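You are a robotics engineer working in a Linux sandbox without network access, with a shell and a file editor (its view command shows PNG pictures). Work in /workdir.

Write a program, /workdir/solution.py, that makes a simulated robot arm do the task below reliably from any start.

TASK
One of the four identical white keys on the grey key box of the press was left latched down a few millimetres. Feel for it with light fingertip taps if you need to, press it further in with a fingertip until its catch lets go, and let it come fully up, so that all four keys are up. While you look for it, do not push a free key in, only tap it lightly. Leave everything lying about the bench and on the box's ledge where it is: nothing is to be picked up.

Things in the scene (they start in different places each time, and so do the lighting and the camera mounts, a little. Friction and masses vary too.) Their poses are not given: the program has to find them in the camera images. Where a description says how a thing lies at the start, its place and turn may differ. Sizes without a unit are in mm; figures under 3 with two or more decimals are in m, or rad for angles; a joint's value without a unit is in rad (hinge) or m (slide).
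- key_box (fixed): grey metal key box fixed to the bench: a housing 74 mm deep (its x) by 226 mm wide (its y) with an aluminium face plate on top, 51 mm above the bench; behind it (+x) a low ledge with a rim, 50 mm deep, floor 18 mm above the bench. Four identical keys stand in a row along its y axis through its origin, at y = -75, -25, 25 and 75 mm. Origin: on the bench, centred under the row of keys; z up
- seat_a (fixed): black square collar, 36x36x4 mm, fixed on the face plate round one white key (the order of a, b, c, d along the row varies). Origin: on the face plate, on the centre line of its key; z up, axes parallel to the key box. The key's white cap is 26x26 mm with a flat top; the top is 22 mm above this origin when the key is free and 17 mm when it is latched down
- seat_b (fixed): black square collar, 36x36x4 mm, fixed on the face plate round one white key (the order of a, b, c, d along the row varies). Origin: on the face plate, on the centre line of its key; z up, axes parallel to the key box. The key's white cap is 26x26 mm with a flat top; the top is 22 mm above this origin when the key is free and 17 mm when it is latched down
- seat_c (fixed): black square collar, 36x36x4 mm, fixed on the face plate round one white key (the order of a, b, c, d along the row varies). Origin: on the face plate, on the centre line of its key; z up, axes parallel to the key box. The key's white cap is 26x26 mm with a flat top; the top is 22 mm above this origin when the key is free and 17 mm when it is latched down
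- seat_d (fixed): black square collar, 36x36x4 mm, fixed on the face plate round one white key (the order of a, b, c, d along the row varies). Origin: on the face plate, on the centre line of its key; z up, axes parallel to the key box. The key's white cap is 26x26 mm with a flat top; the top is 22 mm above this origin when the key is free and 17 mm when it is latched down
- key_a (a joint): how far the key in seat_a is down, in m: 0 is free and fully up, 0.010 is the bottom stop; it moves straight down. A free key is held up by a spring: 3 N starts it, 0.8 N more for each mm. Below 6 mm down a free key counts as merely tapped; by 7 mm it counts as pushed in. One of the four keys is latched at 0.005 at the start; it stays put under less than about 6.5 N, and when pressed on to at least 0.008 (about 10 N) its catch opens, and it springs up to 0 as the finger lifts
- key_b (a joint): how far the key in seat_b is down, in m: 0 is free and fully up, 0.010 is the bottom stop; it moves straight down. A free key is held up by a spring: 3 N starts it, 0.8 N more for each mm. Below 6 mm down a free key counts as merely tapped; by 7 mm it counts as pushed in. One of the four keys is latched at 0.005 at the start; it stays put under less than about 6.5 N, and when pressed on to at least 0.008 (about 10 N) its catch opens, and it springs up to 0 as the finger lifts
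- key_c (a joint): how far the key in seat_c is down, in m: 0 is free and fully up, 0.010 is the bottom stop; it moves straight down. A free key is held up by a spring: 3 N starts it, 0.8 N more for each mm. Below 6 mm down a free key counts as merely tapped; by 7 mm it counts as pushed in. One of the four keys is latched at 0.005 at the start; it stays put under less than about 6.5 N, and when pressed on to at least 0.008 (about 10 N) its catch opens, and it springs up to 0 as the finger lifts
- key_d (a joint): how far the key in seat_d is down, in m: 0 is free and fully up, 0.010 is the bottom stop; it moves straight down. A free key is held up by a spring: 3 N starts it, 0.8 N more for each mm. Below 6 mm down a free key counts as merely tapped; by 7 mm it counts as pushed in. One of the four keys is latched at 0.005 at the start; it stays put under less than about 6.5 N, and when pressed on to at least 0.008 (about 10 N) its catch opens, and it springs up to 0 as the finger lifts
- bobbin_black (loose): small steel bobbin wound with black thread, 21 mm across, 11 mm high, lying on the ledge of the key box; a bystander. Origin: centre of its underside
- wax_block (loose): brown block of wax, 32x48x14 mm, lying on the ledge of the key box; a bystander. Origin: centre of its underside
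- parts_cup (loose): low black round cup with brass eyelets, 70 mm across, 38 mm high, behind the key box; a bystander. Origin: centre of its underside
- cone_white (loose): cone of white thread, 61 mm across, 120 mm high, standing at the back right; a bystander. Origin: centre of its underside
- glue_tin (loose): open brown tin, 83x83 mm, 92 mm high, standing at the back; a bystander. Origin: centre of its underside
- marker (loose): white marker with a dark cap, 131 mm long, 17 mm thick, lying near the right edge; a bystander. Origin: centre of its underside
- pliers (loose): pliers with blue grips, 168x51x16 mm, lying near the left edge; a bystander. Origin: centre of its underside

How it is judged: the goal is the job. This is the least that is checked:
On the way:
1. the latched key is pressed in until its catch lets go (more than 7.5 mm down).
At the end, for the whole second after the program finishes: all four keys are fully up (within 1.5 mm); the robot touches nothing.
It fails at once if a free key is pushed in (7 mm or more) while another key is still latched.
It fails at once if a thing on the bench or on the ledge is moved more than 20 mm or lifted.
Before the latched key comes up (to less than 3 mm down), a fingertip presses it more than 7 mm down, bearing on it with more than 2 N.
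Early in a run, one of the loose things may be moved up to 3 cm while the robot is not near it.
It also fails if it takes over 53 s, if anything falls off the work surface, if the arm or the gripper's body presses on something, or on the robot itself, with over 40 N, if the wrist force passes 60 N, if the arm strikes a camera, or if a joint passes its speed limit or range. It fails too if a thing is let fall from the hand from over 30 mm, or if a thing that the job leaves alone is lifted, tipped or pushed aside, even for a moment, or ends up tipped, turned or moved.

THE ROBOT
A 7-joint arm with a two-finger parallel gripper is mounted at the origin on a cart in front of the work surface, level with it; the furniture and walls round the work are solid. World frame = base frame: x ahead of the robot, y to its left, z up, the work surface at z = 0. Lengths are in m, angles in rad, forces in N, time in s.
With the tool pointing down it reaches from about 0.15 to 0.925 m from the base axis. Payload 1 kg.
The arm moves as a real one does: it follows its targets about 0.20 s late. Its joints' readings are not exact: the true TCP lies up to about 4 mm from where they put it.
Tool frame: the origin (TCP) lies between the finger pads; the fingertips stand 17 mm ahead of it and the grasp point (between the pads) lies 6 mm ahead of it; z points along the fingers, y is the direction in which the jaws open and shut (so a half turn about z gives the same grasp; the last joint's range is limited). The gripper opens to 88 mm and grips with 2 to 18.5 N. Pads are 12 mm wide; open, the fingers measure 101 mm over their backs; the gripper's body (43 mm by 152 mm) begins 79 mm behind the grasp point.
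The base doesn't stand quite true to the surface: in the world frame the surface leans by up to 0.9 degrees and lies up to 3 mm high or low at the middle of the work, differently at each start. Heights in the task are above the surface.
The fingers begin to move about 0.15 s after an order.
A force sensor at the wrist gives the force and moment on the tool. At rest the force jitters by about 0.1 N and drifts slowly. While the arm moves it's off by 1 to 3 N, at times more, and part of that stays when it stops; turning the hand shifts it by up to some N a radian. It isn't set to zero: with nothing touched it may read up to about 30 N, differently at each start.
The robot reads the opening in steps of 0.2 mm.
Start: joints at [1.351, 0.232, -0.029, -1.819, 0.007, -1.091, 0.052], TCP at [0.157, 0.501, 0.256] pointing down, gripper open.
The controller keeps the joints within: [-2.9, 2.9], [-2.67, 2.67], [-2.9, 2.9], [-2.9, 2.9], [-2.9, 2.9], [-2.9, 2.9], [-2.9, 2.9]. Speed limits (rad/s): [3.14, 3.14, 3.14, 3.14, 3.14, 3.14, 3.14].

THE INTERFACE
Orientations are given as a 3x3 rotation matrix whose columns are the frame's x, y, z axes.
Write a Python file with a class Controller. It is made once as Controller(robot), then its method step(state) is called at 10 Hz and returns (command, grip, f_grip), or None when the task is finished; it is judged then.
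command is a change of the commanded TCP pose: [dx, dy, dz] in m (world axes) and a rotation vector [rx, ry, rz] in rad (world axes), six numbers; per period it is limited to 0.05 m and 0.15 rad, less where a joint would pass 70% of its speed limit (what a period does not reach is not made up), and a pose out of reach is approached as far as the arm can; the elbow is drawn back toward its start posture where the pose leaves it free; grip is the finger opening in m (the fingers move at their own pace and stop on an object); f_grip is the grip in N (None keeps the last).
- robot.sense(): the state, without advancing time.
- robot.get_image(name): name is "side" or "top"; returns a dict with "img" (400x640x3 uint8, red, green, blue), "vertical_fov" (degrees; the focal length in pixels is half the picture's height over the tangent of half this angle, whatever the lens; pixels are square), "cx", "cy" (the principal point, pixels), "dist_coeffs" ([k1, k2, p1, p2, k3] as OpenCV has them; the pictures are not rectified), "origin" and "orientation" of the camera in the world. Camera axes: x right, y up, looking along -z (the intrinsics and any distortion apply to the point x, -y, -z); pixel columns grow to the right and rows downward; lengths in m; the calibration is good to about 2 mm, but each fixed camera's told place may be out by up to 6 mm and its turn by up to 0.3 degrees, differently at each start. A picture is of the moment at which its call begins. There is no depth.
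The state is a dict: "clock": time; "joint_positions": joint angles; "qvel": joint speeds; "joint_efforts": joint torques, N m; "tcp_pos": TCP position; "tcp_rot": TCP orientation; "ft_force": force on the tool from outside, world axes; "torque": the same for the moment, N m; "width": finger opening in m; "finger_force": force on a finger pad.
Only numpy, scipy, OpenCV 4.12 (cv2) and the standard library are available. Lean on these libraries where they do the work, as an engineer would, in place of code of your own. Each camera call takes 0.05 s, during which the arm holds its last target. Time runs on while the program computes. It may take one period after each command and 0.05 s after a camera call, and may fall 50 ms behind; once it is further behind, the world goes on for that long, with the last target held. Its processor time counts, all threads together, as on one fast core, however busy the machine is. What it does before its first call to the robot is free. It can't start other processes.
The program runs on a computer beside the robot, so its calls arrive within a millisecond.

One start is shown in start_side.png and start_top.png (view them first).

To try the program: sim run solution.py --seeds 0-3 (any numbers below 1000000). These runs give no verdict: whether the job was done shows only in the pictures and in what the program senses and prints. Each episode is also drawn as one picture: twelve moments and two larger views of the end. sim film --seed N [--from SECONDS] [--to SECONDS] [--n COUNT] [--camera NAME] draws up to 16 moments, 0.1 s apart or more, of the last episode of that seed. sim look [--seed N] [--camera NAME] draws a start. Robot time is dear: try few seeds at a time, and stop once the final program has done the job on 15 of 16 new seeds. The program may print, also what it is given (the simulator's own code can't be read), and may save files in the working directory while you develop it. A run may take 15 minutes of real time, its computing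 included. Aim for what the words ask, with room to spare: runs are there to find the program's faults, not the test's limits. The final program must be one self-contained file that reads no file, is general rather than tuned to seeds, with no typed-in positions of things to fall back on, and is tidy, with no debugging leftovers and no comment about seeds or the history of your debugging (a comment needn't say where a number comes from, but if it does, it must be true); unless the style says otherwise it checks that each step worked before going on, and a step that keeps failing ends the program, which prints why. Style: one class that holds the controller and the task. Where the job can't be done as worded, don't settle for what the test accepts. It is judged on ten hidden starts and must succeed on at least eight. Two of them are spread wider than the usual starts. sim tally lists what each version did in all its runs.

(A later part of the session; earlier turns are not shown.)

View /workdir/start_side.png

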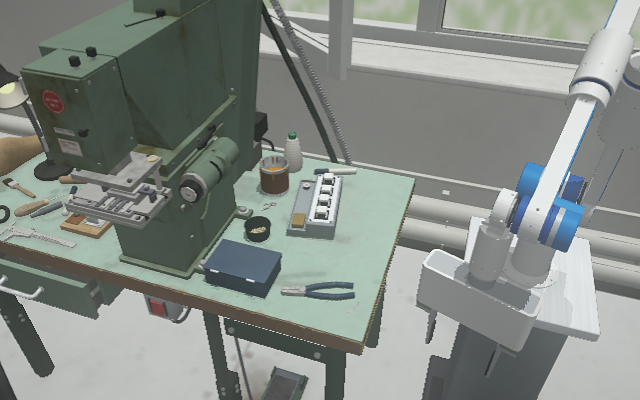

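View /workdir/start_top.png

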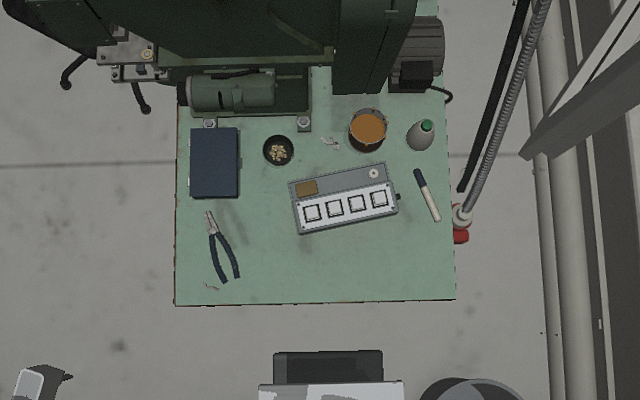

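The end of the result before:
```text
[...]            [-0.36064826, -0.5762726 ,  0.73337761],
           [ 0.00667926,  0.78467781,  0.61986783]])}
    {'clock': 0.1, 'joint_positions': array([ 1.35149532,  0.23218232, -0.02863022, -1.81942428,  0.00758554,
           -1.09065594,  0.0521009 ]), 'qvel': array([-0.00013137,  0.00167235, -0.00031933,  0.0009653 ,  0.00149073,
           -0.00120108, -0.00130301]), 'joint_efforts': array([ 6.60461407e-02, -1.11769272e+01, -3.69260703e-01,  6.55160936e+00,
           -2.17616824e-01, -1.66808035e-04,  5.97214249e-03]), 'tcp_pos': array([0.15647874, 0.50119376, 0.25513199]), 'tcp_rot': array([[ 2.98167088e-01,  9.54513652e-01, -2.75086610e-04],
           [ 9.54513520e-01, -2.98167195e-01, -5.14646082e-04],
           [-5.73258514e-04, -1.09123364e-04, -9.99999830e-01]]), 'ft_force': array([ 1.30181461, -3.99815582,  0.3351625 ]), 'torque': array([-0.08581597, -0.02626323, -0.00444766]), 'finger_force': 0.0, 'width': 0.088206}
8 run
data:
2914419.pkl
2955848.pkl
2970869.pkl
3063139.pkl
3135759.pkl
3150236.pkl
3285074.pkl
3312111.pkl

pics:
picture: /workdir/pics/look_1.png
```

```bash
cd /workdir; cat > v.py <<'E'
import pickle,glob,cv2,numpy as np
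T=[];S=[]
for f in sorted(glob.glob('data/*.pkl')):
    d=pickle.load(open(f,'rb'))
    T.append(cv2.resize(d['top']['img'][120:270,230:430,::-1],None,fx=2.4,fy=2.4,interpolation=cv2.INTER_CUBIC))
    S.append(cv2.resize(d['side']['img'][140:290,210:410,::-1],None,fx=2.4,fy=2.4,interpolation=cv2.INTER_CUBIC))
cv2.imwrite('t.png',np.vstack([np.hstack(T[:4]),np.hstack(T[4:]),np.hstack(S[:4]),np.hstack(S[4:])]))
cv2.imwrite('t2.png',np.hstack([cv2.resize(cv2.imread('start_top.png')[150:250,280:410],None,fx=8,fy=8,interpolation=0),cv2.resize(cv2.imread('start_side.png')[155:255,275:360],None,fx=8,fy=8,interpolation=0)]))
E
python3 v.py
```

View /workdir/t.png

View /workdir/t2.png

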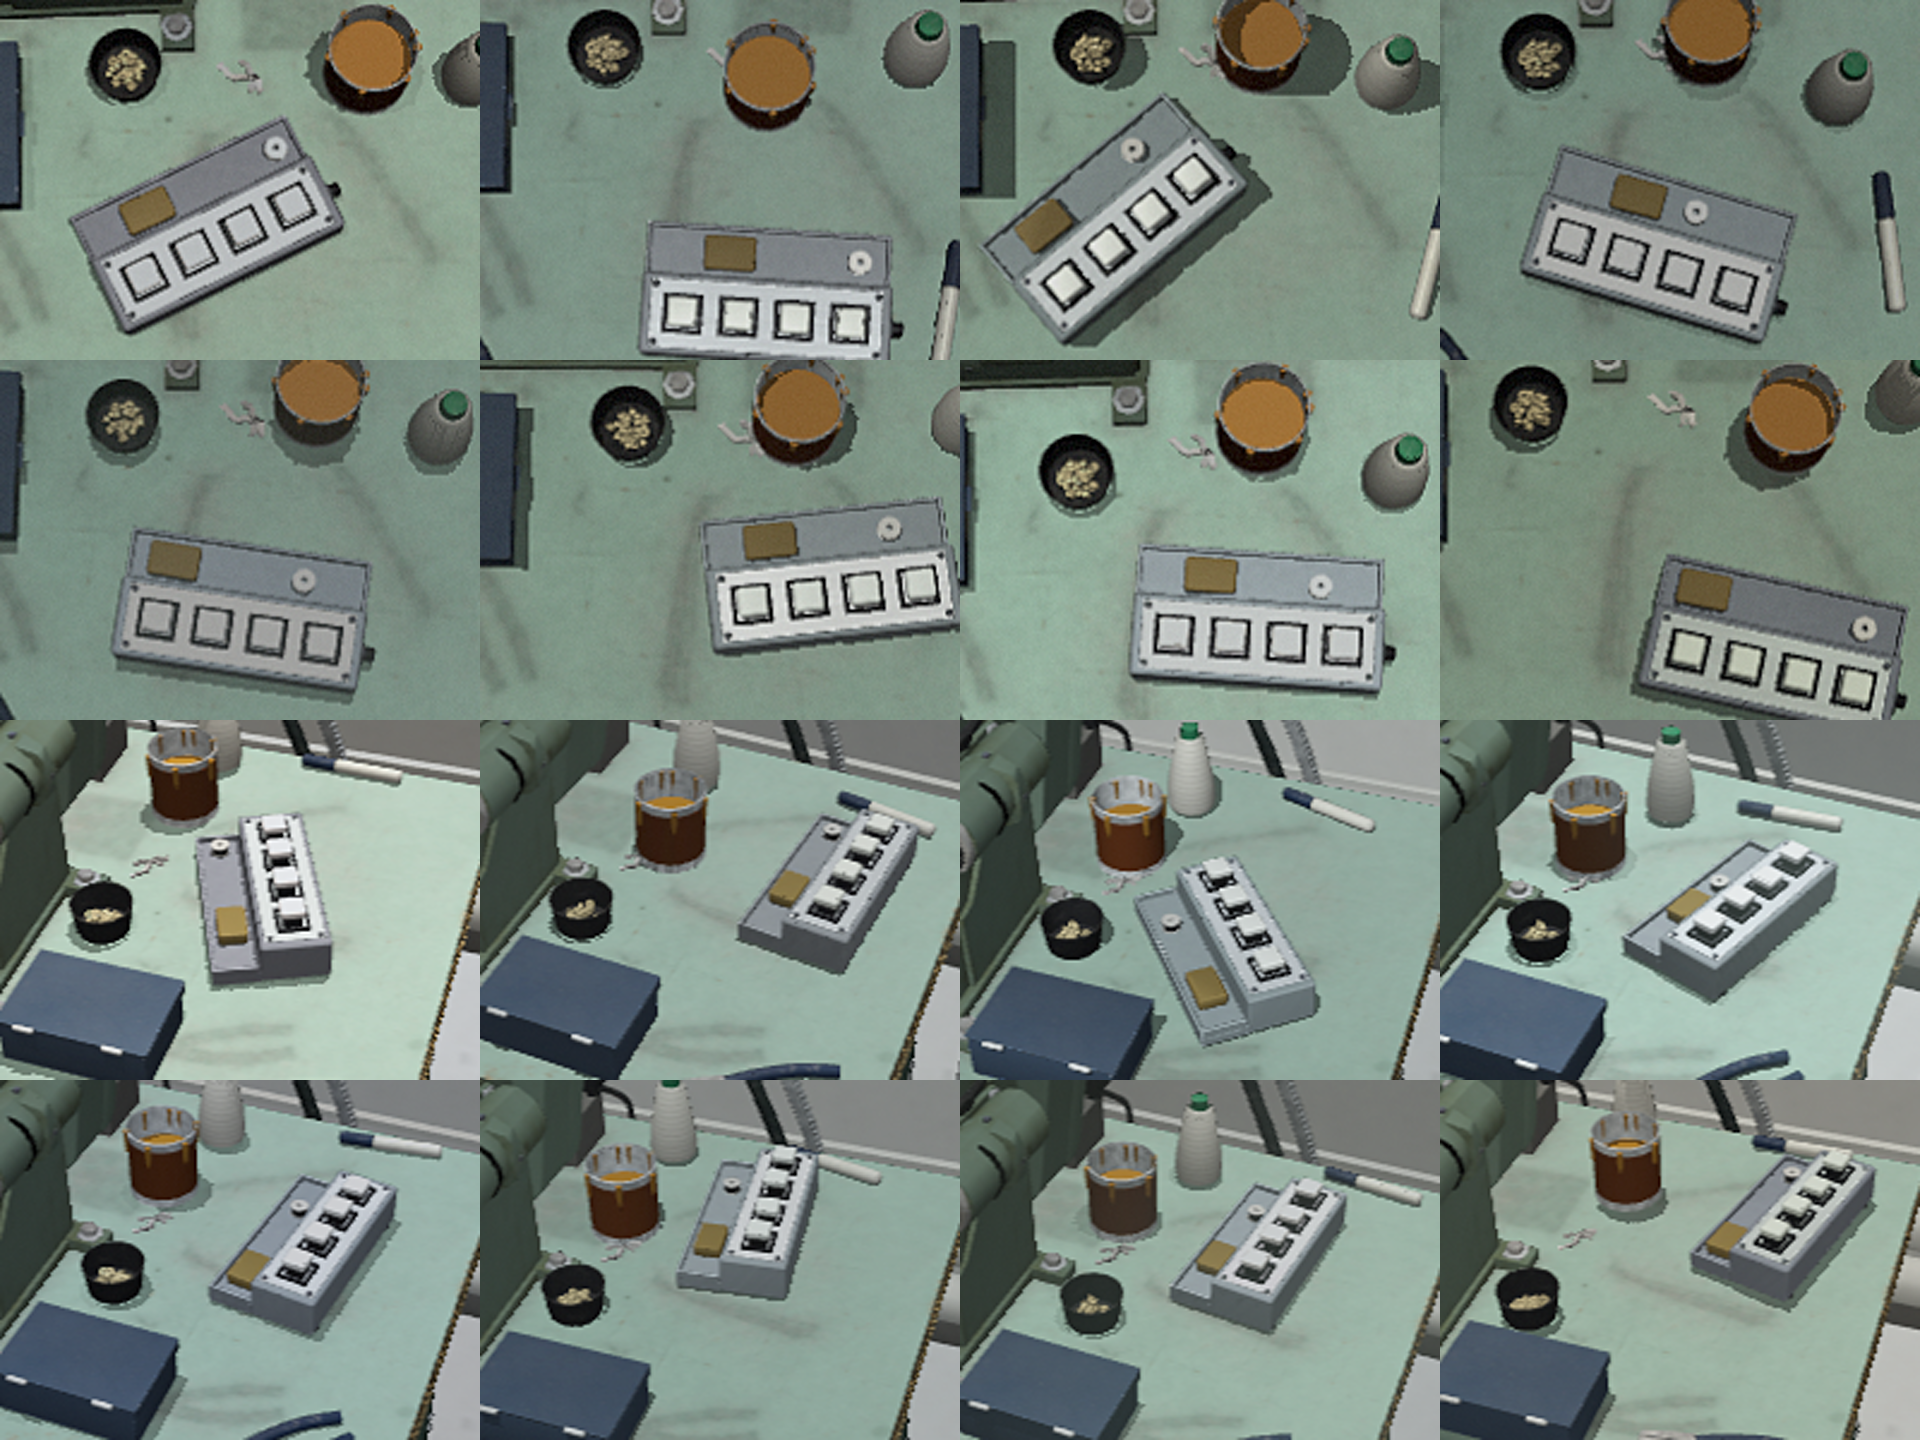

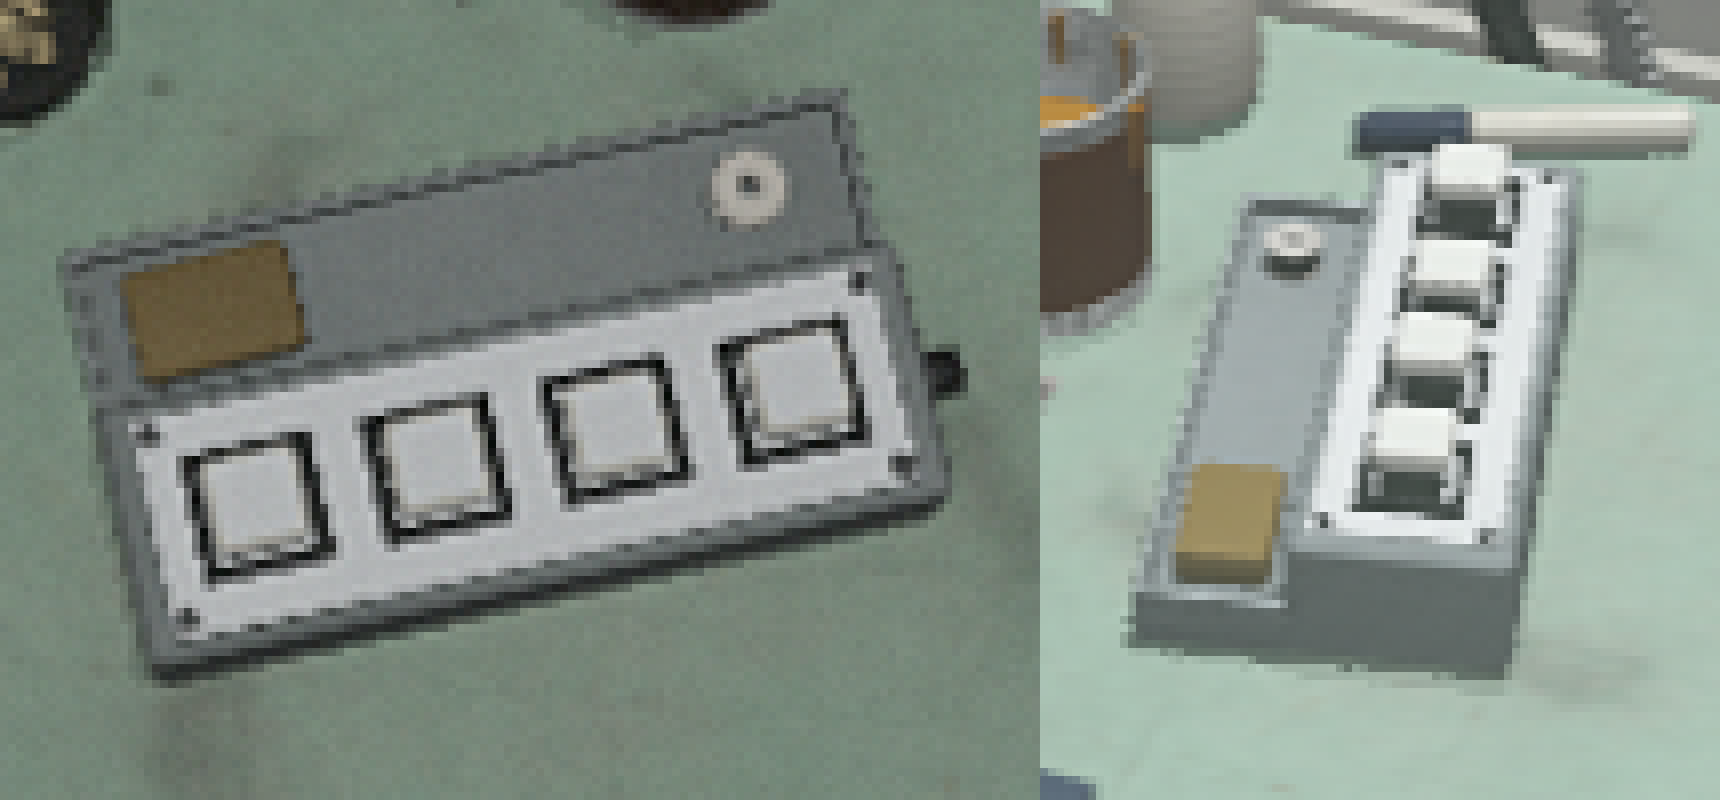

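```bash
cd /workdir; cat > vis.py <<'E'
import cv2, numpy as np
from scipy.optimize import minimize, least_squares
from scipy.spatial.transform import Rotation
KEY_Y=np.array([0.075,0.025,-0.025,-0.075])
PLATE_Z=0.051; COLLAR_Z=0.055; KEY_TOP=0.073
class V:
    @staticmethod
    def project(cam, points):
        local=(np.reshape(points,(-1,3))-cam["origin"])@cam["orientation"]*[1,-1,-1]
        f=cam["img"].shape[0]/2/np.tan(np.radians(cam["vertical_fov"])/2)
        K=np.array([[f,0,cam["cx"]],[0,f,cam["cy"]],[0,0,1]])
        return cv2.projectPoints(local,np.zeros(3),np.zeros(3),K,np.asarray(cam["dist_coeffs"],float))[0].reshape(-1,2)
    @staticmethod
    def turn(yaw): return Rotation.from_euler("z",yaw).as_matrix()
    def search_row(self,cam):
        cell=0.002
        xs=np.arange(0.2,0.95,cell); ys=np.arange(-0.45,0.45,cell)
        grid=np.stack(np.meshgrid(xs,ys,[COLLAR_Z],indexing="ij"),-1)
        px=self.project(cam,grid).reshape(len(xs),len(ys),2).astype(np.float32)
        plan=cv2.remap(cv2.cvtColor(cam["img"],cv2.COLOR_RGB2GRAY),px,None,cv2.INTER_LINEAR,borderMode=cv2.BORDER_REPLICATE)
        dark=cv2.morphologyEx(plan,cv2.MORPH_BLACKHAT,np.ones((5,5),np.uint8)).astype(np.float32)
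        dark=cv2.GaussianBlur(dark,(0,0),1)
        half=50
        u,v=np.mgrid[-half:half+1,-half:half+1]*cell
        best=(-1,)
        for yaw in np.radians(np.arange(-90,90,2)):
            x=u*np.cos(yaw)+v*np.sin(yaw); y=v*np.cos(yaw)-u*np.sin(yaw)
            r=np.maximum(abs(x),abs(y[...,None]-KEY_Y).min(-1))
            t=np.exp(-0.5*((r-0.0165)/0.0025)**2).astype(np.float32)
            m=cv2.matchTemplate(dark,t,cv2.TM_CCOEFF_NORMED)
            _,s,_,(c,r)=cv2.minMaxLoc(m)
            if s>best[0]: best=(s,np.array([xs[r+half],ys[c+half],yaw]))
        return best
    def render(self,cam,pose,corner,size):
        zoom=4
        R=self.turn(pose[2]); o=np.array([pose[0],pose[1],0])
        eye=(cam["origin"]-o)@R
        blocks=[(0,.037,.113,.0,PLATE_Z-.002,90,130),(0,.031,.107,PLATE_Z-.002,PLATE_Z,150,220)]
        for y in sorted(KEY_Y,key=lambda y:-abs(y-eye[1])):
            blocks+=[(y,.018,.018,PLATE_Z,COLLAR_Z,30,40),(y,.0145,.0145,COLLAR_Z,COLLAR_Z,120,120),(y,.010,.010,COLLAR_Z,KEY_TOP-.011,60,60),(y,.013,.013,KEY_TOP-.011,KEY_TOP-.001,160,230)]
        canvas=np.zeros((size[1]*zoom,size[0]*zoom),np.uint8)
        sq=np.array([[-1,-1],[-1,1],[1,1],[1,-1]])
        pts=np.array([[[sx*hx,y+sy*hy,z] for z in (z0,z1) for sx,sy in sq] for y,hx,hy,z0,z1,_,_ in blocks])
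        px=(self.project(cam,pts@R.T+o)-corner+.5)*zoom-.5
        for p,(*_,side,top) in zip(np.round(px*16).astype(np.int32).reshape(-1,8,2),blocks):
            cv2.fillConvexPoly(canvas,cv2.convexHull(p),side,shift=4)
            cv2.fillConvexPoly(canvas,p[4:],top,shift=4)
        return cv2.resize(canvas,tuple(size),interpolation=cv2.INTER_AREA)
    def fit(self,cam,pose):
        gray=cv2.cvtColor(cam["img"],cv2.COLOR_RGB2GRAY).astype(np.float32)
        R=self.turn(pose[2]); o=np.array([pose[0],pose[1],0])
        outline=self.project(cam,np.array([[sx*.035,sy*.111,PLATE_Z] for sx,sy in [[-1,-1],[-1,1],[1,1],[1,-1]]])@R.T+o)
        x,y,w,h=cv2.boundingRect(outline.astype(np.float32))
        t=self.render(cam,pose,(x,y),(w,h)).astype(np.float32)
        mask=np.zeros((h,w),np.uint8); cv2.fillConvexPoly(mask,np.round(outline-(x,y)).astype(np.int32),1)
        m=12
        centre=np.array([x+(w-1)/2,y+(h-1)/2])
        win=cv2.getRectSubPix(gray,(w+2*m,h+2*m),tuple(centre))
        sc=cv2.matchTemplate(win,t,cv2.TM_CCOEFF_NORMED,mask=mask)
        _,s,_,loc=cv2.minMaxLoc(cv2.resize(sc,None,fx=9,fy=9,interpolation=cv2.INTER_CUBIC))
        shift=(np.array(loc)-4)/9-m
        self.dbg=np.hstack([t*mask,cv2.getRectSubPix(gray,(w,h),tuple(centre+shift))])
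        return s,self.project(cam,o+[0,0,COLLAR_Z])[0]+shift,shift
if __name__=="__main__":
    import pickle,glob,time
    v=V(); out=np.zeros((8*110,460))
    for i,f in enumerate(sorted(glob.glob('data/*.pkl'))[:8]):
        d=pickle.load(open(f,'rb')); t=time.process_time()
        s,p=v.search_row(d['top'])
        ys=p[2]+np.radians(np.arange(-2,2.1,.5))
        p[2]=max(ys,key=lambda a:v.fit(d['top'],[p[0],p[1],a])[0])
        a=v.fit(d['top'],p); g=v.dbg; out[i*110:i*110+g.shape[0],:g.shape[1]]=g
        b=v.fit(d['side'],p); g=v.dbg; out[i*110:i*110+g.shape[0],260:260+g.shape[1]]=g
        r=least_squares(lambda q:np.r_[(v.project(d['top'],q)[0]-a[1])/2,(v.project(d['side'],q)[0]-b[1])/1.7,(q[2]-COLLAR_Z)/.002],[p[0],p[1],COLLAR_Z])
        print(round(s,2),p.round(3),round(a[0],2),a[2].round(1),round(b[0],2),b[2].round(1),((r.x-[p[0],p[1],COLLAR_Z])*1e3).round(1),round(time.process_time()-t,2))
    cv2.imwrite('t.png',cv2.resize(np.hstack([out[:440],out[440:]]),None,fx=2,fy=2,interpolation=0))
E
python3 vis.py
```

View /workdir/t.png

```text
0.78 [0.518 0.014 0.419] 0.85 [0.2 0.3] 0.76 [-0.6  0.2] [ 0.3  0.1 -0.1] 0.59
0.83 [ 0.436 -0.044 -0.079] 0.85 [-0.3 -0.2] 0.8 [-0.9  0.9] [ 1.   1.7 -0.2] 0.56
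0.84 [0.522 0.062 0.681] 0.9 [0.6 0.3] 0.77 [-1.1  2.7] [ 0.3  2.5 -0.8] 0.57
0.83 [ 0.484 -0.002 -0.305] 0.88 [-0.3  0.1] 0.84 [-0.3  0.4] [ 0.1  1.1 -0.1] 0.57
0.84 [ 0.478 -0.014 -0.122] 0.88 [0.1 0.1] 0.81 [-0.3  0. ] [ 0.3 -0.  -0. ] 0.57
0.85 [ 0.534 -0.094  0.105] 0.85 [0.2 0. ] 0.75 [1.4 3. ] [-2.6  1.9 -0.8] 0.56
0.79 [ 0.496 -0.062 -0.096] 0.86 [-0.1  0.7] 0.77 [-2.1 -0.4] [1.9 0.7 0. ] 0.56
0.88 [ 0.434 -0.086 -0.236] 0.89 [0.1 0.7] 0.79 [ 0.3 -2.6] [-0.5 -2.6  0.7] 0.56
[ WARN:0@2.243] global loadsave.cpp:1063 imwrite_ Unsupported depth image for selected encoder is fallbacked to CV_8U.
```

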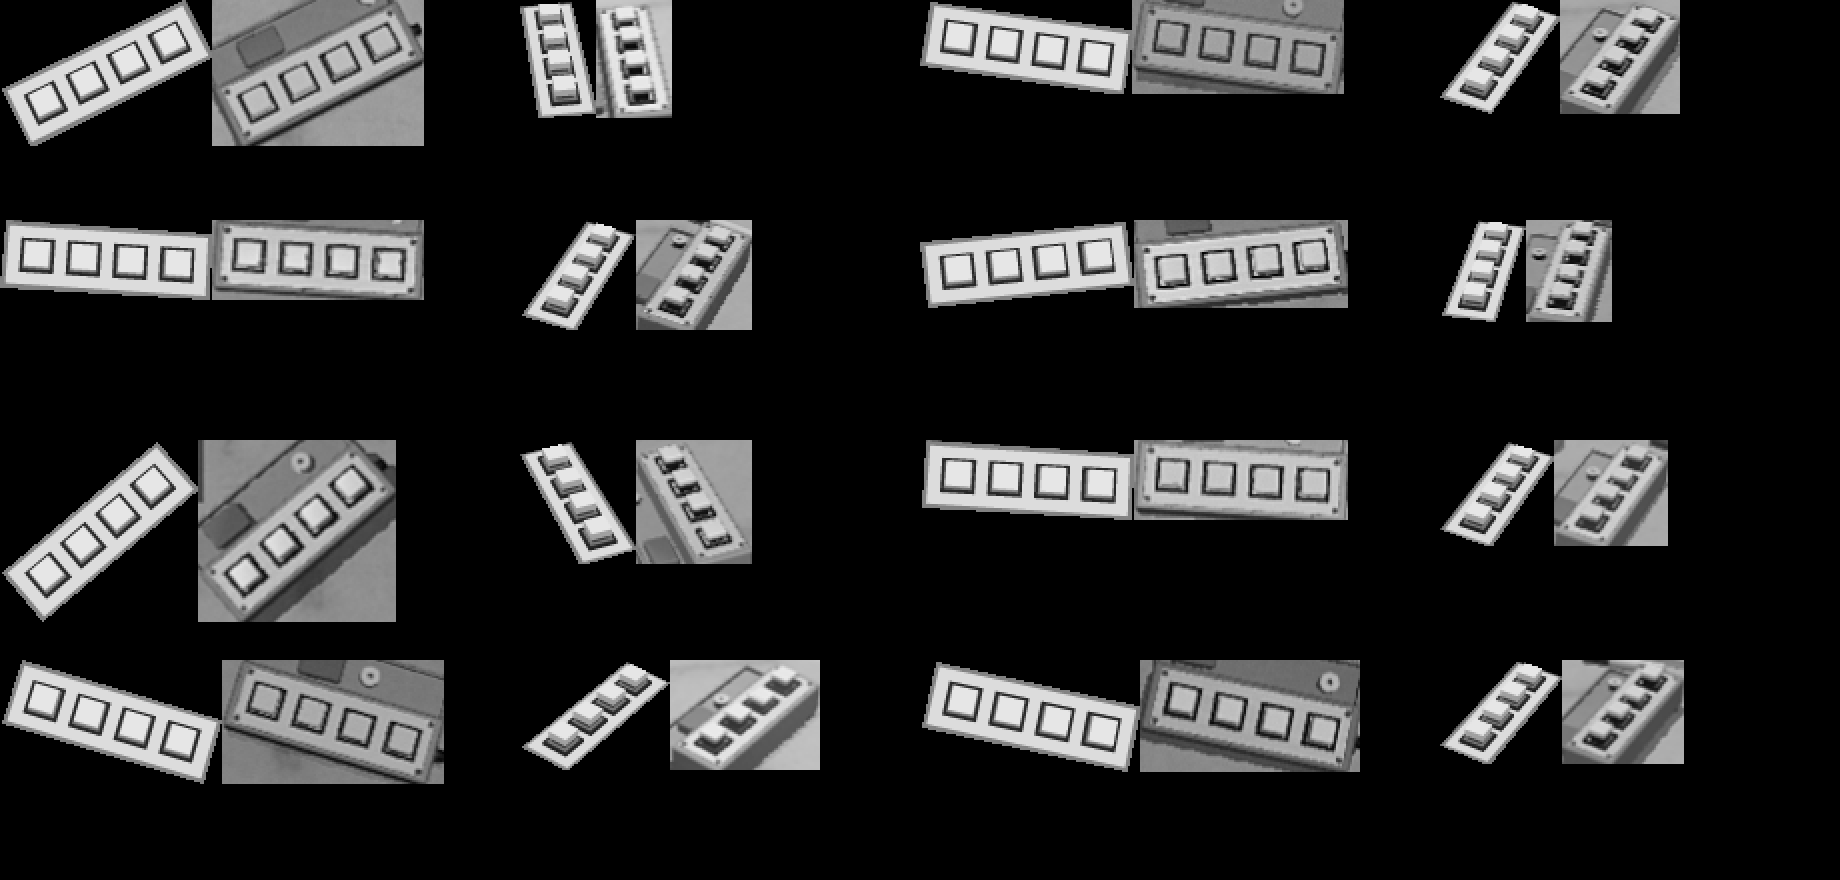

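```bash
cd /workdir; sed '/^if __name__/,$d' vis.py > exp.py; cat >> exp.py <<'E'
class Controller(V):
    def __init__(s,robot):
        s.robot=robot; s.state=robot.sense(); s.pos=s.state['tcp_pos'].copy(); s.rot=Rotation.from_matrix(s.state['tcp_rot']); s.g=s.run(); s.log=False
    def step(s,st):
        s.state=st
        if s.log: print("%.1f cmd %.1f z %.2f"%(st['clock'],s.pos[2]*1e3-17,st['tcp_pos'][2]*1e3-17),((st['tcp_pos']-s.pos)[:2]*1e3).round(1),st['ft_force'].round(2),st['torque'].round(3))
        c=next(s.g,None)
        return None if c is None else (c,0.,10.)
    def cmd(s,p,r=None):
        r=s.rot if r is None else r
        c=np.r_[p-s.pos,(r*s.rot.inv()).as_rotvec()]; s.pos=np.array(p); s.rot=r; return c
    def move(s,p,T,r=None):
        p0,r0=s.pos,s.rot; rv=np.zeros(3) if r is None else (r*r0.inv()).as_rotvec()
        n=round(T*10)
        for i in range(1,n+1):
            a=.5-.5*np.cos(np.pi*i/n); yield s.cmd(p0+a*(p-p0),Rotation.from_rotvec(a*rv)*r0)
    def wait(s,n):
        for _ in range(n): yield np.zeros(6)
    def run(v):
        d={n:v.robot.get_image(n) for n in('top','side')}
        _,p=v.search_row(d['top']); a=v.fit(d['top'],p); b=v.fit(d['side'],p)
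        c=least_squares(lambda q:np.r_[(v.project(d['top'],q)[0]-a[1])/2,(v.project(d['side'],q)[0]-b[1])/1.7,(q[2]-COLLAR_Z)/.002],[p[0],p[1],COLLAR_Z]).x
        R=v.turn(p[2]); keys=[np.r_[(c+R[:,1]*y)[:2],KEY_TOP+.017+.011] for y in KEY_Y]
        yield from v.move(keys[0]+[0,0,.08],2.5,Rotation.from_matrix(R@np.diag([1,-1,-1])))
        yield from v.move(keys[0],1.)
        v.log=True
        for k in keys:
            yield from v.move(k,.6)
            yield from v.wait(5)
            f0=v.state['ft_force'][2]; print('go',v.state['width'])
            while v.state['ft_force'][2]-f0<3 and v.pos[2]>k[2]-.026:
                yield v.cmd(v.pos-[0,0,.0007])
            print('stop')
            yield from v.wait(5)
            yield from v.move(k,.5)
E
sim run exp.py --seeds 0
```

```text
seed 0: ran (20.14 s, 0.24 s of it while the program computed)
  peaks (forces smoothed over 0.04 s; joint_speed as a share of its limit): {'wrist_N': 7.95, 'joint_speed': 0.23}
  printed:
    3.9 cmd 84.0 z 87.90 [-0.1 -0.1] [ 2.36  4.17 -7.54] [ 0.067 -0.066 -0.019]
    4.0 cmd 84.0 z 85.75 [ 0.  -0.1] [ 2.63  4.05 -6.83] [ 0.071 -0.076 -0.011]
    4.1 cmd 84.0 z 84.60 [ 0.1 -0.1] [ 2.41  3.55 -7.15] [ 0.068 -0.084 -0.024]
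    4.2 cmd 84.0 z 83.71 [-0.1 -0.1] [ 2.54  3.87 -6.71] [ 0.073 -0.096 -0.015]
    4.3 cmd 84.0 z 83.70 [-0.1 -0.1] [ 2.6   3.86 -7.02] [ 0.065 -0.083 -0.027]
    4.4 cmd 84.0 z 83.98 [ 0.  -0.1] [ 2.73  3.85 -6.98] [ 0.071 -0.079 -0.018]
    4.5 cmd 84.0 z 84.18 [ 0.1 -0.1] [ 2.51  3.91 -7.  ] [ 0.063 -0.081 -0.027]
    4.6 cmd 84.0 z 84.29 [ 0.1 -0.1] [ 2.76  3.77 -6.93] [ 0.072 -0.083 -0.027]
    4.7 cmd 84.0 z 84.34 [ 0.1 -0.1] [ 2.47  3.88 -6.97] [ 0.071 -0.079 -0.016]
    4.8 cmd 84.0 z 84.36 [ 0.1 -0.1] [ 2.59  4.1  -6.88] [ 0.07  -0.078 -0.02 ]
    4.9 cmd 84.0 z 84.37 [ 0.1 -0.1] [ 2.67  3.89 -6.88] [ 0.071 -0.079 -0.023]
    go 0.000482
    5.0 cmd 83.3 z 84.35 [ 0.1 -0.1] [ 2.39  3.58 -7.01] [ 0.068 -0.085 -0.017]
    5.1 cmd 82.6 z 84.08 [ 0.1 -0.1] [ 2.39  3.82 -7.25] [ 0.063 -0.082 -0.02 ]
    5.2 cmd 81.9 z 83.52 [ 0.1 -0.1] [ 2.52  3.71 -6.87] [ 0.062 -0.079 -0.027]
    5.3 cmd 81.2 z 82.86 [ 0.1 -0.1] [ 2.61  3.76 -6.85] [ 0.068 -0.08  -0.022]
    5.4 cmd 80.5 z 82.18 [ 0.1 -0.1] [ 2.29  3.95 -6.72] [ 0.058 -0.078 -0.021]
    5.5 cmd 79.8 z 81.52 [ 0.1 -0.1] [ 2.64  3.71 -7.07] [ 0.064 -0.079 -0.02 ]
    5.6 cmd 79.1 z 80.88 [ 0.1 -0.1] [ 2.49  3.89 -7.02] [ 0.061 -0.083 -0.019]
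    5.7 cmd 78.4 z 80.26 [ 0.1 -0.1] [ 2.84  3.82 -6.78] [ 0.06  -0.082 -0.022]
    5.8 cmd 77.7 z 79.67 [ 0.1 -0.1] [ 2.87  3.68 -6.98] [ 0.068 -0.073 -0.022]
    5.9 cmd 77.0 z 79.09 [ 0.2 -0. ] [ 2.69  3.91 -7.05] [ 0.067 -0.09  -0.019]
    6.0 cmd 76.3 z 78.54 [ 0.2 -0. ] [ 2.73  3.79 -6.88] [ 0.064 -0.081 -0.015]
    6.1 cmd 75.6 z 78.00 [ 0.3 -0. ] [ 2.51  3.94 -6.92] [ 0.062 -0.08  -0.02 ]
    6.2 cmd 74.9 z 77.30 [ 0.3 -0. ] [ 2.38  4.13 -7.04] [ 0.064 -0.081 -0.016]
    6.3 cmd 74.2 z 76.55 [ 0.2 -0. ] [ 2.15  4.09 -4.12] [ 0.122  0.015 -0.012]
    6.4 cmd 73.5 z 75.98 [ 0.3 -0. ] [ 1.36  4.34 -3.74] [ 0.143  0.13  -0.015]
    stop
    6.5 cmd 73.5 z 75.17 [ 0.3 -0. ] [ 1.24  4.2  -2.91] [ 0.149  0.153 -0.02 ]
    6.6 cmd 73.5 z 74.62 [ 0.3 -0. ] [ 1.41  4.16 -2.4 ] [ 0.161  0.158 -0.017]
    6.7 cmd 73.5 z 74.29 [ 0.3 -0. ] [ 1.26  4.45 -2.25] [ 0.171  0.158 -0.023]
    6.8 cmd 73.5 z 74.00 [ 0.3 -0. ] [ 1.28  4.46 -2.06] [ 0.165  0.151 -0.024]
    6.9 cmd 73.5 z 73.74 [ 0.3 -0. ] [ 1.41  4.5  -1.88] [ 0.178  0.133 -0.019]
    7.0 cmd 74.5 z 73.52 [ 0.3 -0. ] [ 1.46  4.59 -1.56] [ 0.181  0.13  -0.011]
    7.1 cmd 77.1 z 73.49 [ 0.3 -0. ] [ 1.35  4.45 -1.75] [ 0.185  0.147 -0.017]
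    7.2 cmd 80.4 z 74.70 [ 0.2 -0. ] [ 2.83  4.5  -3.24] [ 0.148 -0.089 -0.024]
    7.3 cmd 83.0 z 76.99 [-0.3 -0. ] [ 3.15  3.56 -7.01] [ 0.064 -0.084 -0.022]
    7.4 cmd 84.0 z 79.24 [-1.3 -0.2] [ 2.39  4.1  -7.24] [ 0.053 -0.086 -0.022]
    7.5 cmd 84.0 z 81.40 [-1.8  3. ] [ 2.77  4.49 -7.04] [ 0.065 -0.074 -0.022]
    7.6 cmd 84.0 z 82.98 [-2.  10.8] [ 2.59  4.13 -7.1 ] [ 0.077 -0.086 -0.02 ]
    7.7 cmd 84.0 z 83.82 [-2.3 18.3] [ 2.37  4.43 -6.95] [ 0.076 -0.075 -0.014]
    7.8 cmd 84.0 z 84.95 [-2.2 21.7] [ 2.83  4.21 -6.74] [ 0.077 -0.076 -0.024]
    7.9 cmd 84.0 z 85.32 [-1.7 19.5] [ 2.35  4.28 -6.52] [ 0.063 -0.082 -0.014]
    8.0 cmd 84.0 z 85.00 [-1.1 12.1] [ 2.36  3.98 -7.22] [ 0.066 -0.088 -0.021]
    8.1 cmd 84.0 z 84.67 [-0.5  4.8] [ 2.26  3.58 -6.83] [ 0.059 -0.072 -0.017]
    8.2 cmd 84.0 z 84.48 [-0.2  1.5] [ 2.51  3.88 -6.73] [ 0.062 -0.084 -0.02 ]
    8.3 cmd 84.0 z 84.41 [-0.   0.6] [ 2.36  3.95 -6.57] [ 0.062 -0.071 -0.02 ]
    8.4 cmd 84.0 z 84.33 [0.1 0.4] [ 2.25  4.   -6.93] [ 0.066 -0.069 -0.024]
    8.5 cmd 84.0 z 84.26 [0.2 0.3] [ 2.64  3.97 -6.89] [ 0.07  -0.073 -0.014]
    go 0.000482
    8.6 cmd 83.3 z 84.19 [0.3 0.2] [ 2.35  3.79 -7.  ] [ 0.062 -0.082 -0.017]
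    8.7 cmd 82.6 z 84.12 [0.4 0.1] [ 2.46  3.8  -6.85] [ 0.066 -0.075 -0.017]
    8.8 cmd 81.9 z 84.05 [0.9 0. ] [ 2.49  3.93 -6.95] [ 0.068 -0.076 -0.022]
    8.9 cmd 81.2 z 83.66 [ 0.9 -0. ] [ 2.57  3.77 -7.  ] [ 0.068 -0.08  -0.018]
    9.0 cmd 80.5 z 82.73 [ 0.5 -0. ] [ 2.43  3.83 -6.77] [ 0.055 -0.08  -0.013]
    9.1 cmd 79.8 z 81.80 [ 0.3 -0.1] [ 2.58  4.03 -6.71] [ 0.06  -0.071 -0.019]
    9.2 cmd 79.1 z 80.96 [ 0.2 -0.1] [ 2.46  3.88 -6.99] [ 0.061 -0.078 -0.014]
    9.3 cmd 78.4 z 80.19 [ 0.1 -0.1] [ 2.73  3.96 -6.96] [ 0.074 -0.082 -0.025]
    9.4 cmd 77.7 z 79.45 [ 0.1 -0.1] [ 2.42  3.95 -6.51] [ 0.066 -0.074 -0.018]
    9.5 cmd 77.0 z 78.73 [ 0.1 -0.1] [ 2.68  3.88 -7.19] [ 0.061 -0.073 -0.018]
    9.6 cmd 76.3 z 78.02 [ 0.1 -0.1] [ 2.94  3.58 -6.89] [ 0.065 -0.08  -0.024]
    9.7 cmd 75.6 z 77.32 [ 0.1 -0.1] [ 2.23  3.82 -6.89] [ 0.068 -0.076 -0.012]
    9.8 cmd 74.9 z 76.61 [ 0.1 -0.1] [ 2.63  3.67 -6.7 ] [ 0.063 -0.08  -0.022]
    9.9 cmd 74.2 z 75.91 [ 0.1 -0.1] [ 2.64  3.94 -7.02] [ 0.065 -0.067 -0.023]
    10.0 cmd 73.5 z 75.21 [ 0.1 -0.1] [ 2.38  3.88 -6.82] [ 0.068 -0.072 -0.017]
    10.1 cmd 72.8 z 74.51 [ 0.1 -0.1] [ 2.47  4.05 -6.93] [ 0.063 -0.079 -0.014]
    10.2 cmd 72.1 z 73.81 [ 0.1 -0.1] [ 2.5   3.89 -6.65] [ 0.06  -0.084 -0.017]
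    10.3 cmd 71.4 z 73.11 [ 0.1 -0.1] [ 2.63  3.75 -6.99] [ 0.062 -0.075 -0.017]
    10.4 cmd 70.7 z 72.41 [ 0.1 -0.1] [ 2.52  4.12 -6.72] [ 0.064 -0.078 -0.026]
    10.5 cmd 70.0 z 71.71 [ 0.1 -0.1] [ 2.79  3.87 -6.83] [ 0.069 -0.07  -0.021]
    10.6 cmd 69.3 z 71.28 [ 0.1 -0.1] [ 1.64  4.03 -3.62] [ 0.134  0.082 -0.013]
    stop
    10.7 cmd 69.3 z 71.17 [ 0.1 -0.1] [0.23 4.5  0.01] [ 0.237  0.378 -0.013]
    10.8 cmd 69.3 z 71.04 [ 0.1 -0.1] [0.04 4.71 0.21] [ 0.245  0.422 -0.016]
    10.9 cmd 69.3 z 70.94 [ 0.1 -0.1] [0.01 4.61 0.4 ] [ 0.24   0.426 -0.028]
    11.0 cmd 69.3 z 70.87 [ 0.1 -0.1] [-0.19  4.77  0.43] [ 0.238  0.433 -0.019]
    11.1 cmd 69.3 z 70.81 [ 0.1 -0.1] [-0.38  4.56  0.56] [ 0.241  0.431 -0.022]
    11.2 cmd 70.7 z 70.76 [ 0.1 -0.1] [-0.09  4.78  0.26] [ 0.24   0.437 -0.019]
    11.3 cmd 74.4 z 70.75 [ 0.1 -0.1] [ 0.35  4.85 -0.11] [ 0.242  0.349 -0.026]
    11.4 cmd 78.9 z 71.49 [-0.1 -0. ] [ 2.87  3.57 -7.5 ] [ 0.067 -0.095 -0.017]
    11.5 cmd 82.6 z 73.61 [-1.5  0.1] [ 2.53  3.62 -7.53] [ 0.068 -0.083 -0.021]
    11.6 cmd 84.0 z 77.82 [-1.2 -0. ] [ 2.4   3.49 -6.34] [ 0.065 -0.081 -0.017]
    11.7 cmd 84.0 z 81.44 [-0.7  3.2] [ 2.78  3.44 -7.  ] [ 0.067 -0.078 -0.019]
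    11.8 cmd 84.0 z 83.22 [-1.3 10.9] [ 2.37  3.77 -7.  ] [ 0.068 -0.079 -0.02 ]
    11.9 cmd 84.0 z 84.30 [-1.9 18.4] [ 3.01  4.21 -7.19] [ 0.079 -0.074 -0.014]
    12.0 cmd 84.0 z 85.30 [-1.8 22. ] [ 2.41  3.93 -7.13] [ 0.075 -0.076 -0.02 ]
    12.1 cmd 84.0 z 85.15 [-1.5 20.1] [ 2.9   3.8  -7.32] [ 0.067 -0.083 -0.02 ]
    12.2 cmd 84.0 z 84.74 [-0.8 13. ] [ 2.68  4.13 -7.2 ] [ 0.065 -0.081 -0.019]
    12.3 cmd 84.0 z 84.46 [-0.2  5.7] [ 2.71  3.98 -6.94] [ 0.055 -0.079 -0.02 ]
    12.4 cmd 84.0 z 84.36 [-0.   2.1] [ 2.26  4.23 -6.85] [ 0.061 -0.084 -0.028]
    12.5 cmd 84.0 z 84.37 [-0.1  0.7] [ 2.67  4.   -7.02] [ 0.062 -0.084 -0.013]
    12.6 cmd 84.0 z 84.42 [-0.1  0.1] [ 2.62  4.03 -6.81] [ 0.074 -0.078 -0.018]
    12.7 cmd 84.0 z 84.46 [-0.2 -0.4] [ 2.68  3.89 -6.84] [ 0.073 -0.078 -0.017]
    go 0.000482
    12.8 cmd 83.3 z 84.45 [-0.2 -0.7] [ 2.68  3.99 -6.85] [ 0.065 -0.081 -0.016]
    12.9 cmd 82.6 z 84.29 [-0.1 -0.4] [ 2.63  3.95 -7.01] [ 0.071 -0.079 -0.017]
    13.0 cmd 81.9 z 83.82 [ 0.3 -0.3] [ 2.71  3.95 -6.72] [ 0.068 -0.088 -0.022]
    13.1 cmd 81.2 z 83.29 [ 0.7 -0.2] [ 2.8   3.83 -6.83] [ 0.061 -0.086 -0.015]
    13.2 cmd 80.5 z 82.74 [ 1.  -0.3] [ 2.65  3.9  -6.92] [ 0.068 -0.082 -0.017]
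    13.3 cmd 79.8 z 81.87 [ 0.7 -0.2] [ 2.55  3.96 -6.87] [ 0.063 -0.077 -0.017]
    13.4 cmd 79.1 z 81.00 [ 0.4 -0.1] [ 2.29  4.12 -6.9 ] [ 0.065 -0.071 -0.021]
    13.5 cmd 78.4 z 80.22 [ 0.3 -0.1] [ 2.31  3.96 -6.88] [ 0.069 -0.08  -0.023]
    13.6 cmd 77.7 z 79.47 [ 0.2 -0.1] [ 2.52  3.73 -7.16] [ 0.061 -0.08  -0.022]
    13.7 cmd 77.0 z 78.75 [ 0.1 -0.1] [ 2.63  3.83 -6.87] [ 0.061 -0.079 -0.021]
    13.8 cmd 76.3 z 78.03 [ 0.1 -0.1] [ 2.53  3.78 -6.98] [ 0.07  -0.083 -0.018]
    13.9 cmd 75.6 z 77.32 [ 0.1 -0.1] [ 2.33  3.92 -6.86] [ 0.059 -0.077 -0.014]
    14.0 cmd 74.9 z 76.62 [ 0.1 -0.1] [ 2.48  4.17 -6.88] [ 0.066 -0.073 -0.026]
    14.1 cmd 74.2 z 75.92 [ 0.1 -0.1] [ 2.57  4.05 -6.52] [ 0.082 -0.071 -0.02 ]
    14.2 cmd 73.5 z 75.70 [ 0.1 -0.1] [ 1.45  4.46 -3.76] [ 0.177  0.145 -0.018]
    stop
    14.3 cmd 73.5 z 75.05 [ 0.1 -0.1] [ 1.21  4.37 -3.38] [ 0.173  0.149 -0.021]
    14.4 cmd 73.5 z 74.55 [ 0.1 -0.1] [ 1.3   4.5  -3.11] [ 0.185  0.183 -0.015]
    14.5 cmd 73.5 z 74.29 [ 0.1 -0.1] [ 1.16  4.35 -2.82] [ 0.186  0.189 -0.008]
    14.6 cmd 73.5 z 74.14 [ 0.1 -0. ] [ 1.06  4.27 -2.9 ] [ 0.187  0.192 -0.015]
    14.7 cmd 73.5 z 74.06 [ 0.1 -0.1] [ 1.13  4.42 -2.91] [ 0.198  0.193 -0.02 ]
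    14.8 cmd 74.5 z 74.02 [ 0.1 -0.1] [ 1.04  4.32 -2.66] [ 0.2    0.197 -0.013]
    14.9 cmd 77.1 z 74.00 [ 0.1 -0. ] [ 1.15  4.22 -2.85] [ 0.196  0.165 -0.024]
    15.0 cmd 80.4 z 74.50 [ 0.1 -0. ] [ 3.07  3.86 -3.67] [ 0.077 -0.234 -0.019]
    15.1 cmd 83.0 z 76.62 [-0.7  0.1] [ 1.39  4.25 -7.01] [ 0.076 -0.014 -0.012]
    15.2 cmd 84.0 z 78.96 [-1.4  0.1] [ 2.84  4.13 -7.21] [ 0.069 -0.081 -0.029]
    15.3 cmd 84.0 z 81.58 [-1.4  3.2] [ 2.29  3.9  -7.27] [ 0.069 -0.081 -0.018]
    15.4 cmd 84.0 z 83.18 [-1.6 10.8] [ 2.55  4.06 -6.89] [ 0.078 -0.075 -0.006]
    15.5 cmd 84.0 z 84.60 [-1.9 18.4] [ 2.35  3.88 -6.91] [ 0.084 -0.074 -0.026]
    15.6 cmd 84.0 z 85.36 [-1.8 22. ] [ 3.16  3.63 -7.  ] [ 0.067 -0.081 -0.015]
    15.7 cmd 84.0 z 85.09 [-1.5 20. ] [ 3.37  3.95 -6.66] [ 0.06  -0.079 -0.021]
    15.8 cmd 84.0 z 84.68 [-0.8 12.8] [ 2.82  4.17 -7.16] [ 0.054 -0.069 -0.015]
    15.9 cmd 84.0 z 84.42 [-0.3  5.4] [ 2.66  4.05 -7.14] [ 0.057 -0.07  -0.016]
    16.0 cmd 84.0 z 84.34 [-0.1  1.8] [ 2.76  3.52 -6.9 ] [ 0.06  -0.088 -0.019]
    16.1 cmd 84.0 z 84.37 [-0.1  0.6] [ 2.76  4.03 -7.  ] [ 0.07  -0.076 -0.014]
    16.2 cmd 84.0 z 84.42 [-0.1  0.1] [ 2.49  3.88 -6.95] [ 0.067 -0.085 -0.027]
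    16.3 cmd 84.0 z 84.47 [-0.2 -0.3] [ 2.66  3.84 -7.11] [ 0.066 -0.076 -0.025]
    go 0.000482
    16.4 cmd 83.3 z 84.45 [-0.1 -0.3] [ 2.28  3.75 -7.06] [ 0.068 -0.078 -0.018]
    16.5 cmd 82.6 z 84.23 [-0.  -0.1] [ 2.46  3.88 -7.  ] [ 0.073 -0.076 -0.015]
    16.6 cmd 81.9 z 83.74 [ 0.2 -0.1] [ 2.51  4.11 -6.85] [ 0.077 -0.081 -0.014]
    16.7 cmd 81.2 z 83.21 [ 0.5 -0.2] [ 2.56  3.9  -6.94] [ 0.072 -0.074 -0.018]
    16.8 cmd 80.5 z 82.69 [ 0.9 -0.3] [ 2.82  4.01 -7.09] [ 0.07  -0.072 -0.02 ]
    16.9 cmd 79.8 z 81.96 [ 0.8 -0.3] [ 2.39  3.76 -7.03] [ 0.055 -0.083 -0.024]
    17.0 cmd 79.1 z 81.06 [ 0.5 -0.2] [ 2.34  3.59 -6.6 ] [ 0.07  -0.075 -0.015]
    17.1 cmd 78.4 z 80.24 [ 0.3 -0.1] [ 2.71  4.17 -6.73] [ 0.07  -0.083 -0.018]
    17.2 cmd 77.7 z 79.49 [ 0.2 -0.1] [ 2.71  3.9  -6.8 ] [ 0.073 -0.076 -0.012]
    17.3 cmd 77.0 z 78.76 [ 0.2 -0.1] [ 2.68  3.83 -6.96] [ 0.064 -0.088 -0.023]
    17.4 cmd 76.3 z 78.04 [ 0.1 -0.1] [ 2.53  3.68 -7.12] [ 0.061 -0.077 -0.022]
    17.5 cmd 75.6 z 77.33 [ 0.1 -0.1] [ 2.64  3.81 -6.81] [ 0.06 -0.08 -0.02]
    17.6 cmd 74.9 z 76.62 [ 0.1 -0.1] [ 2.71  3.85 -7.06] [ 0.059 -0.074 -0.025]
    17.7 cmd 74.2 z 75.91 [ 0.1 -0.1] [ 2.26  3.78 -6.91] [ 0.064 -0.075 -0.017]
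    17.8 cmd 73.5 z 75.47 [ 0.1 -0.1] [ 1.99  4.4  -4.1 ] [ 0.142  0.023 -0.017]
    stop
    17.9 cmd 73.5 z 75.10 [ 0.1 -0.1] [ 1.35  4.5  -3.69] [ 0.184  0.134 -0.017]
    18.0 cmd 73.5 z 74.61 [ 0.1 -0.1] [ 1.35  4.53 -3.37] [ 0.193  0.141 -0.016]
    18.1 cmd 73.5 z 74.33 [ 0.1 -0.1] [ 1.24  4.41 -2.88] [ 0.199  0.16  -0.019]
    18.2 cmd 73.5 z 74.18 [ 0.1 -0.1] [ 1.27  4.43 -3.24] [ 0.204  0.173 -0.027]
    18.3 cmd 73.5 z 74.08 [ 0.1 -0.1] [ 1.31  4.41 -3.01] [ 0.203  0.17  -0.016]
    18.4 cmd 74.5 z 74.03 [ 0.1 -0.1] [ 1.4   4.62 -3.03] [ 0.203  0.176 -0.017]
    18.5 cmd 77.1 z 74.02 [ 0.1 -0.1] [ 1.37  4.55 -3.05] [ 0.21   0.146 -0.016]
    18.6 cmd 80.4 z 74.47 [ 0.1 -0. ] [ 3.12  3.84 -3.64] [ 0.058 -0.252 -0.019]
    18.7 cmd 83.0 z 76.46 [-0.8  0.2] [ 2.28  3.77 -6.68] [ 0.065 -0.06  -0.034]
    18.8 cmd 84.0 z 78.89 [-1.4  0.3] [ 2.21  4.2  -7.37] [ 0.064 -0.073 -0.032]
seed 0 drawn, picture: /workdir/pics/film_9_0.png
1 run
```

View /workdir/pics/film_9_0.png

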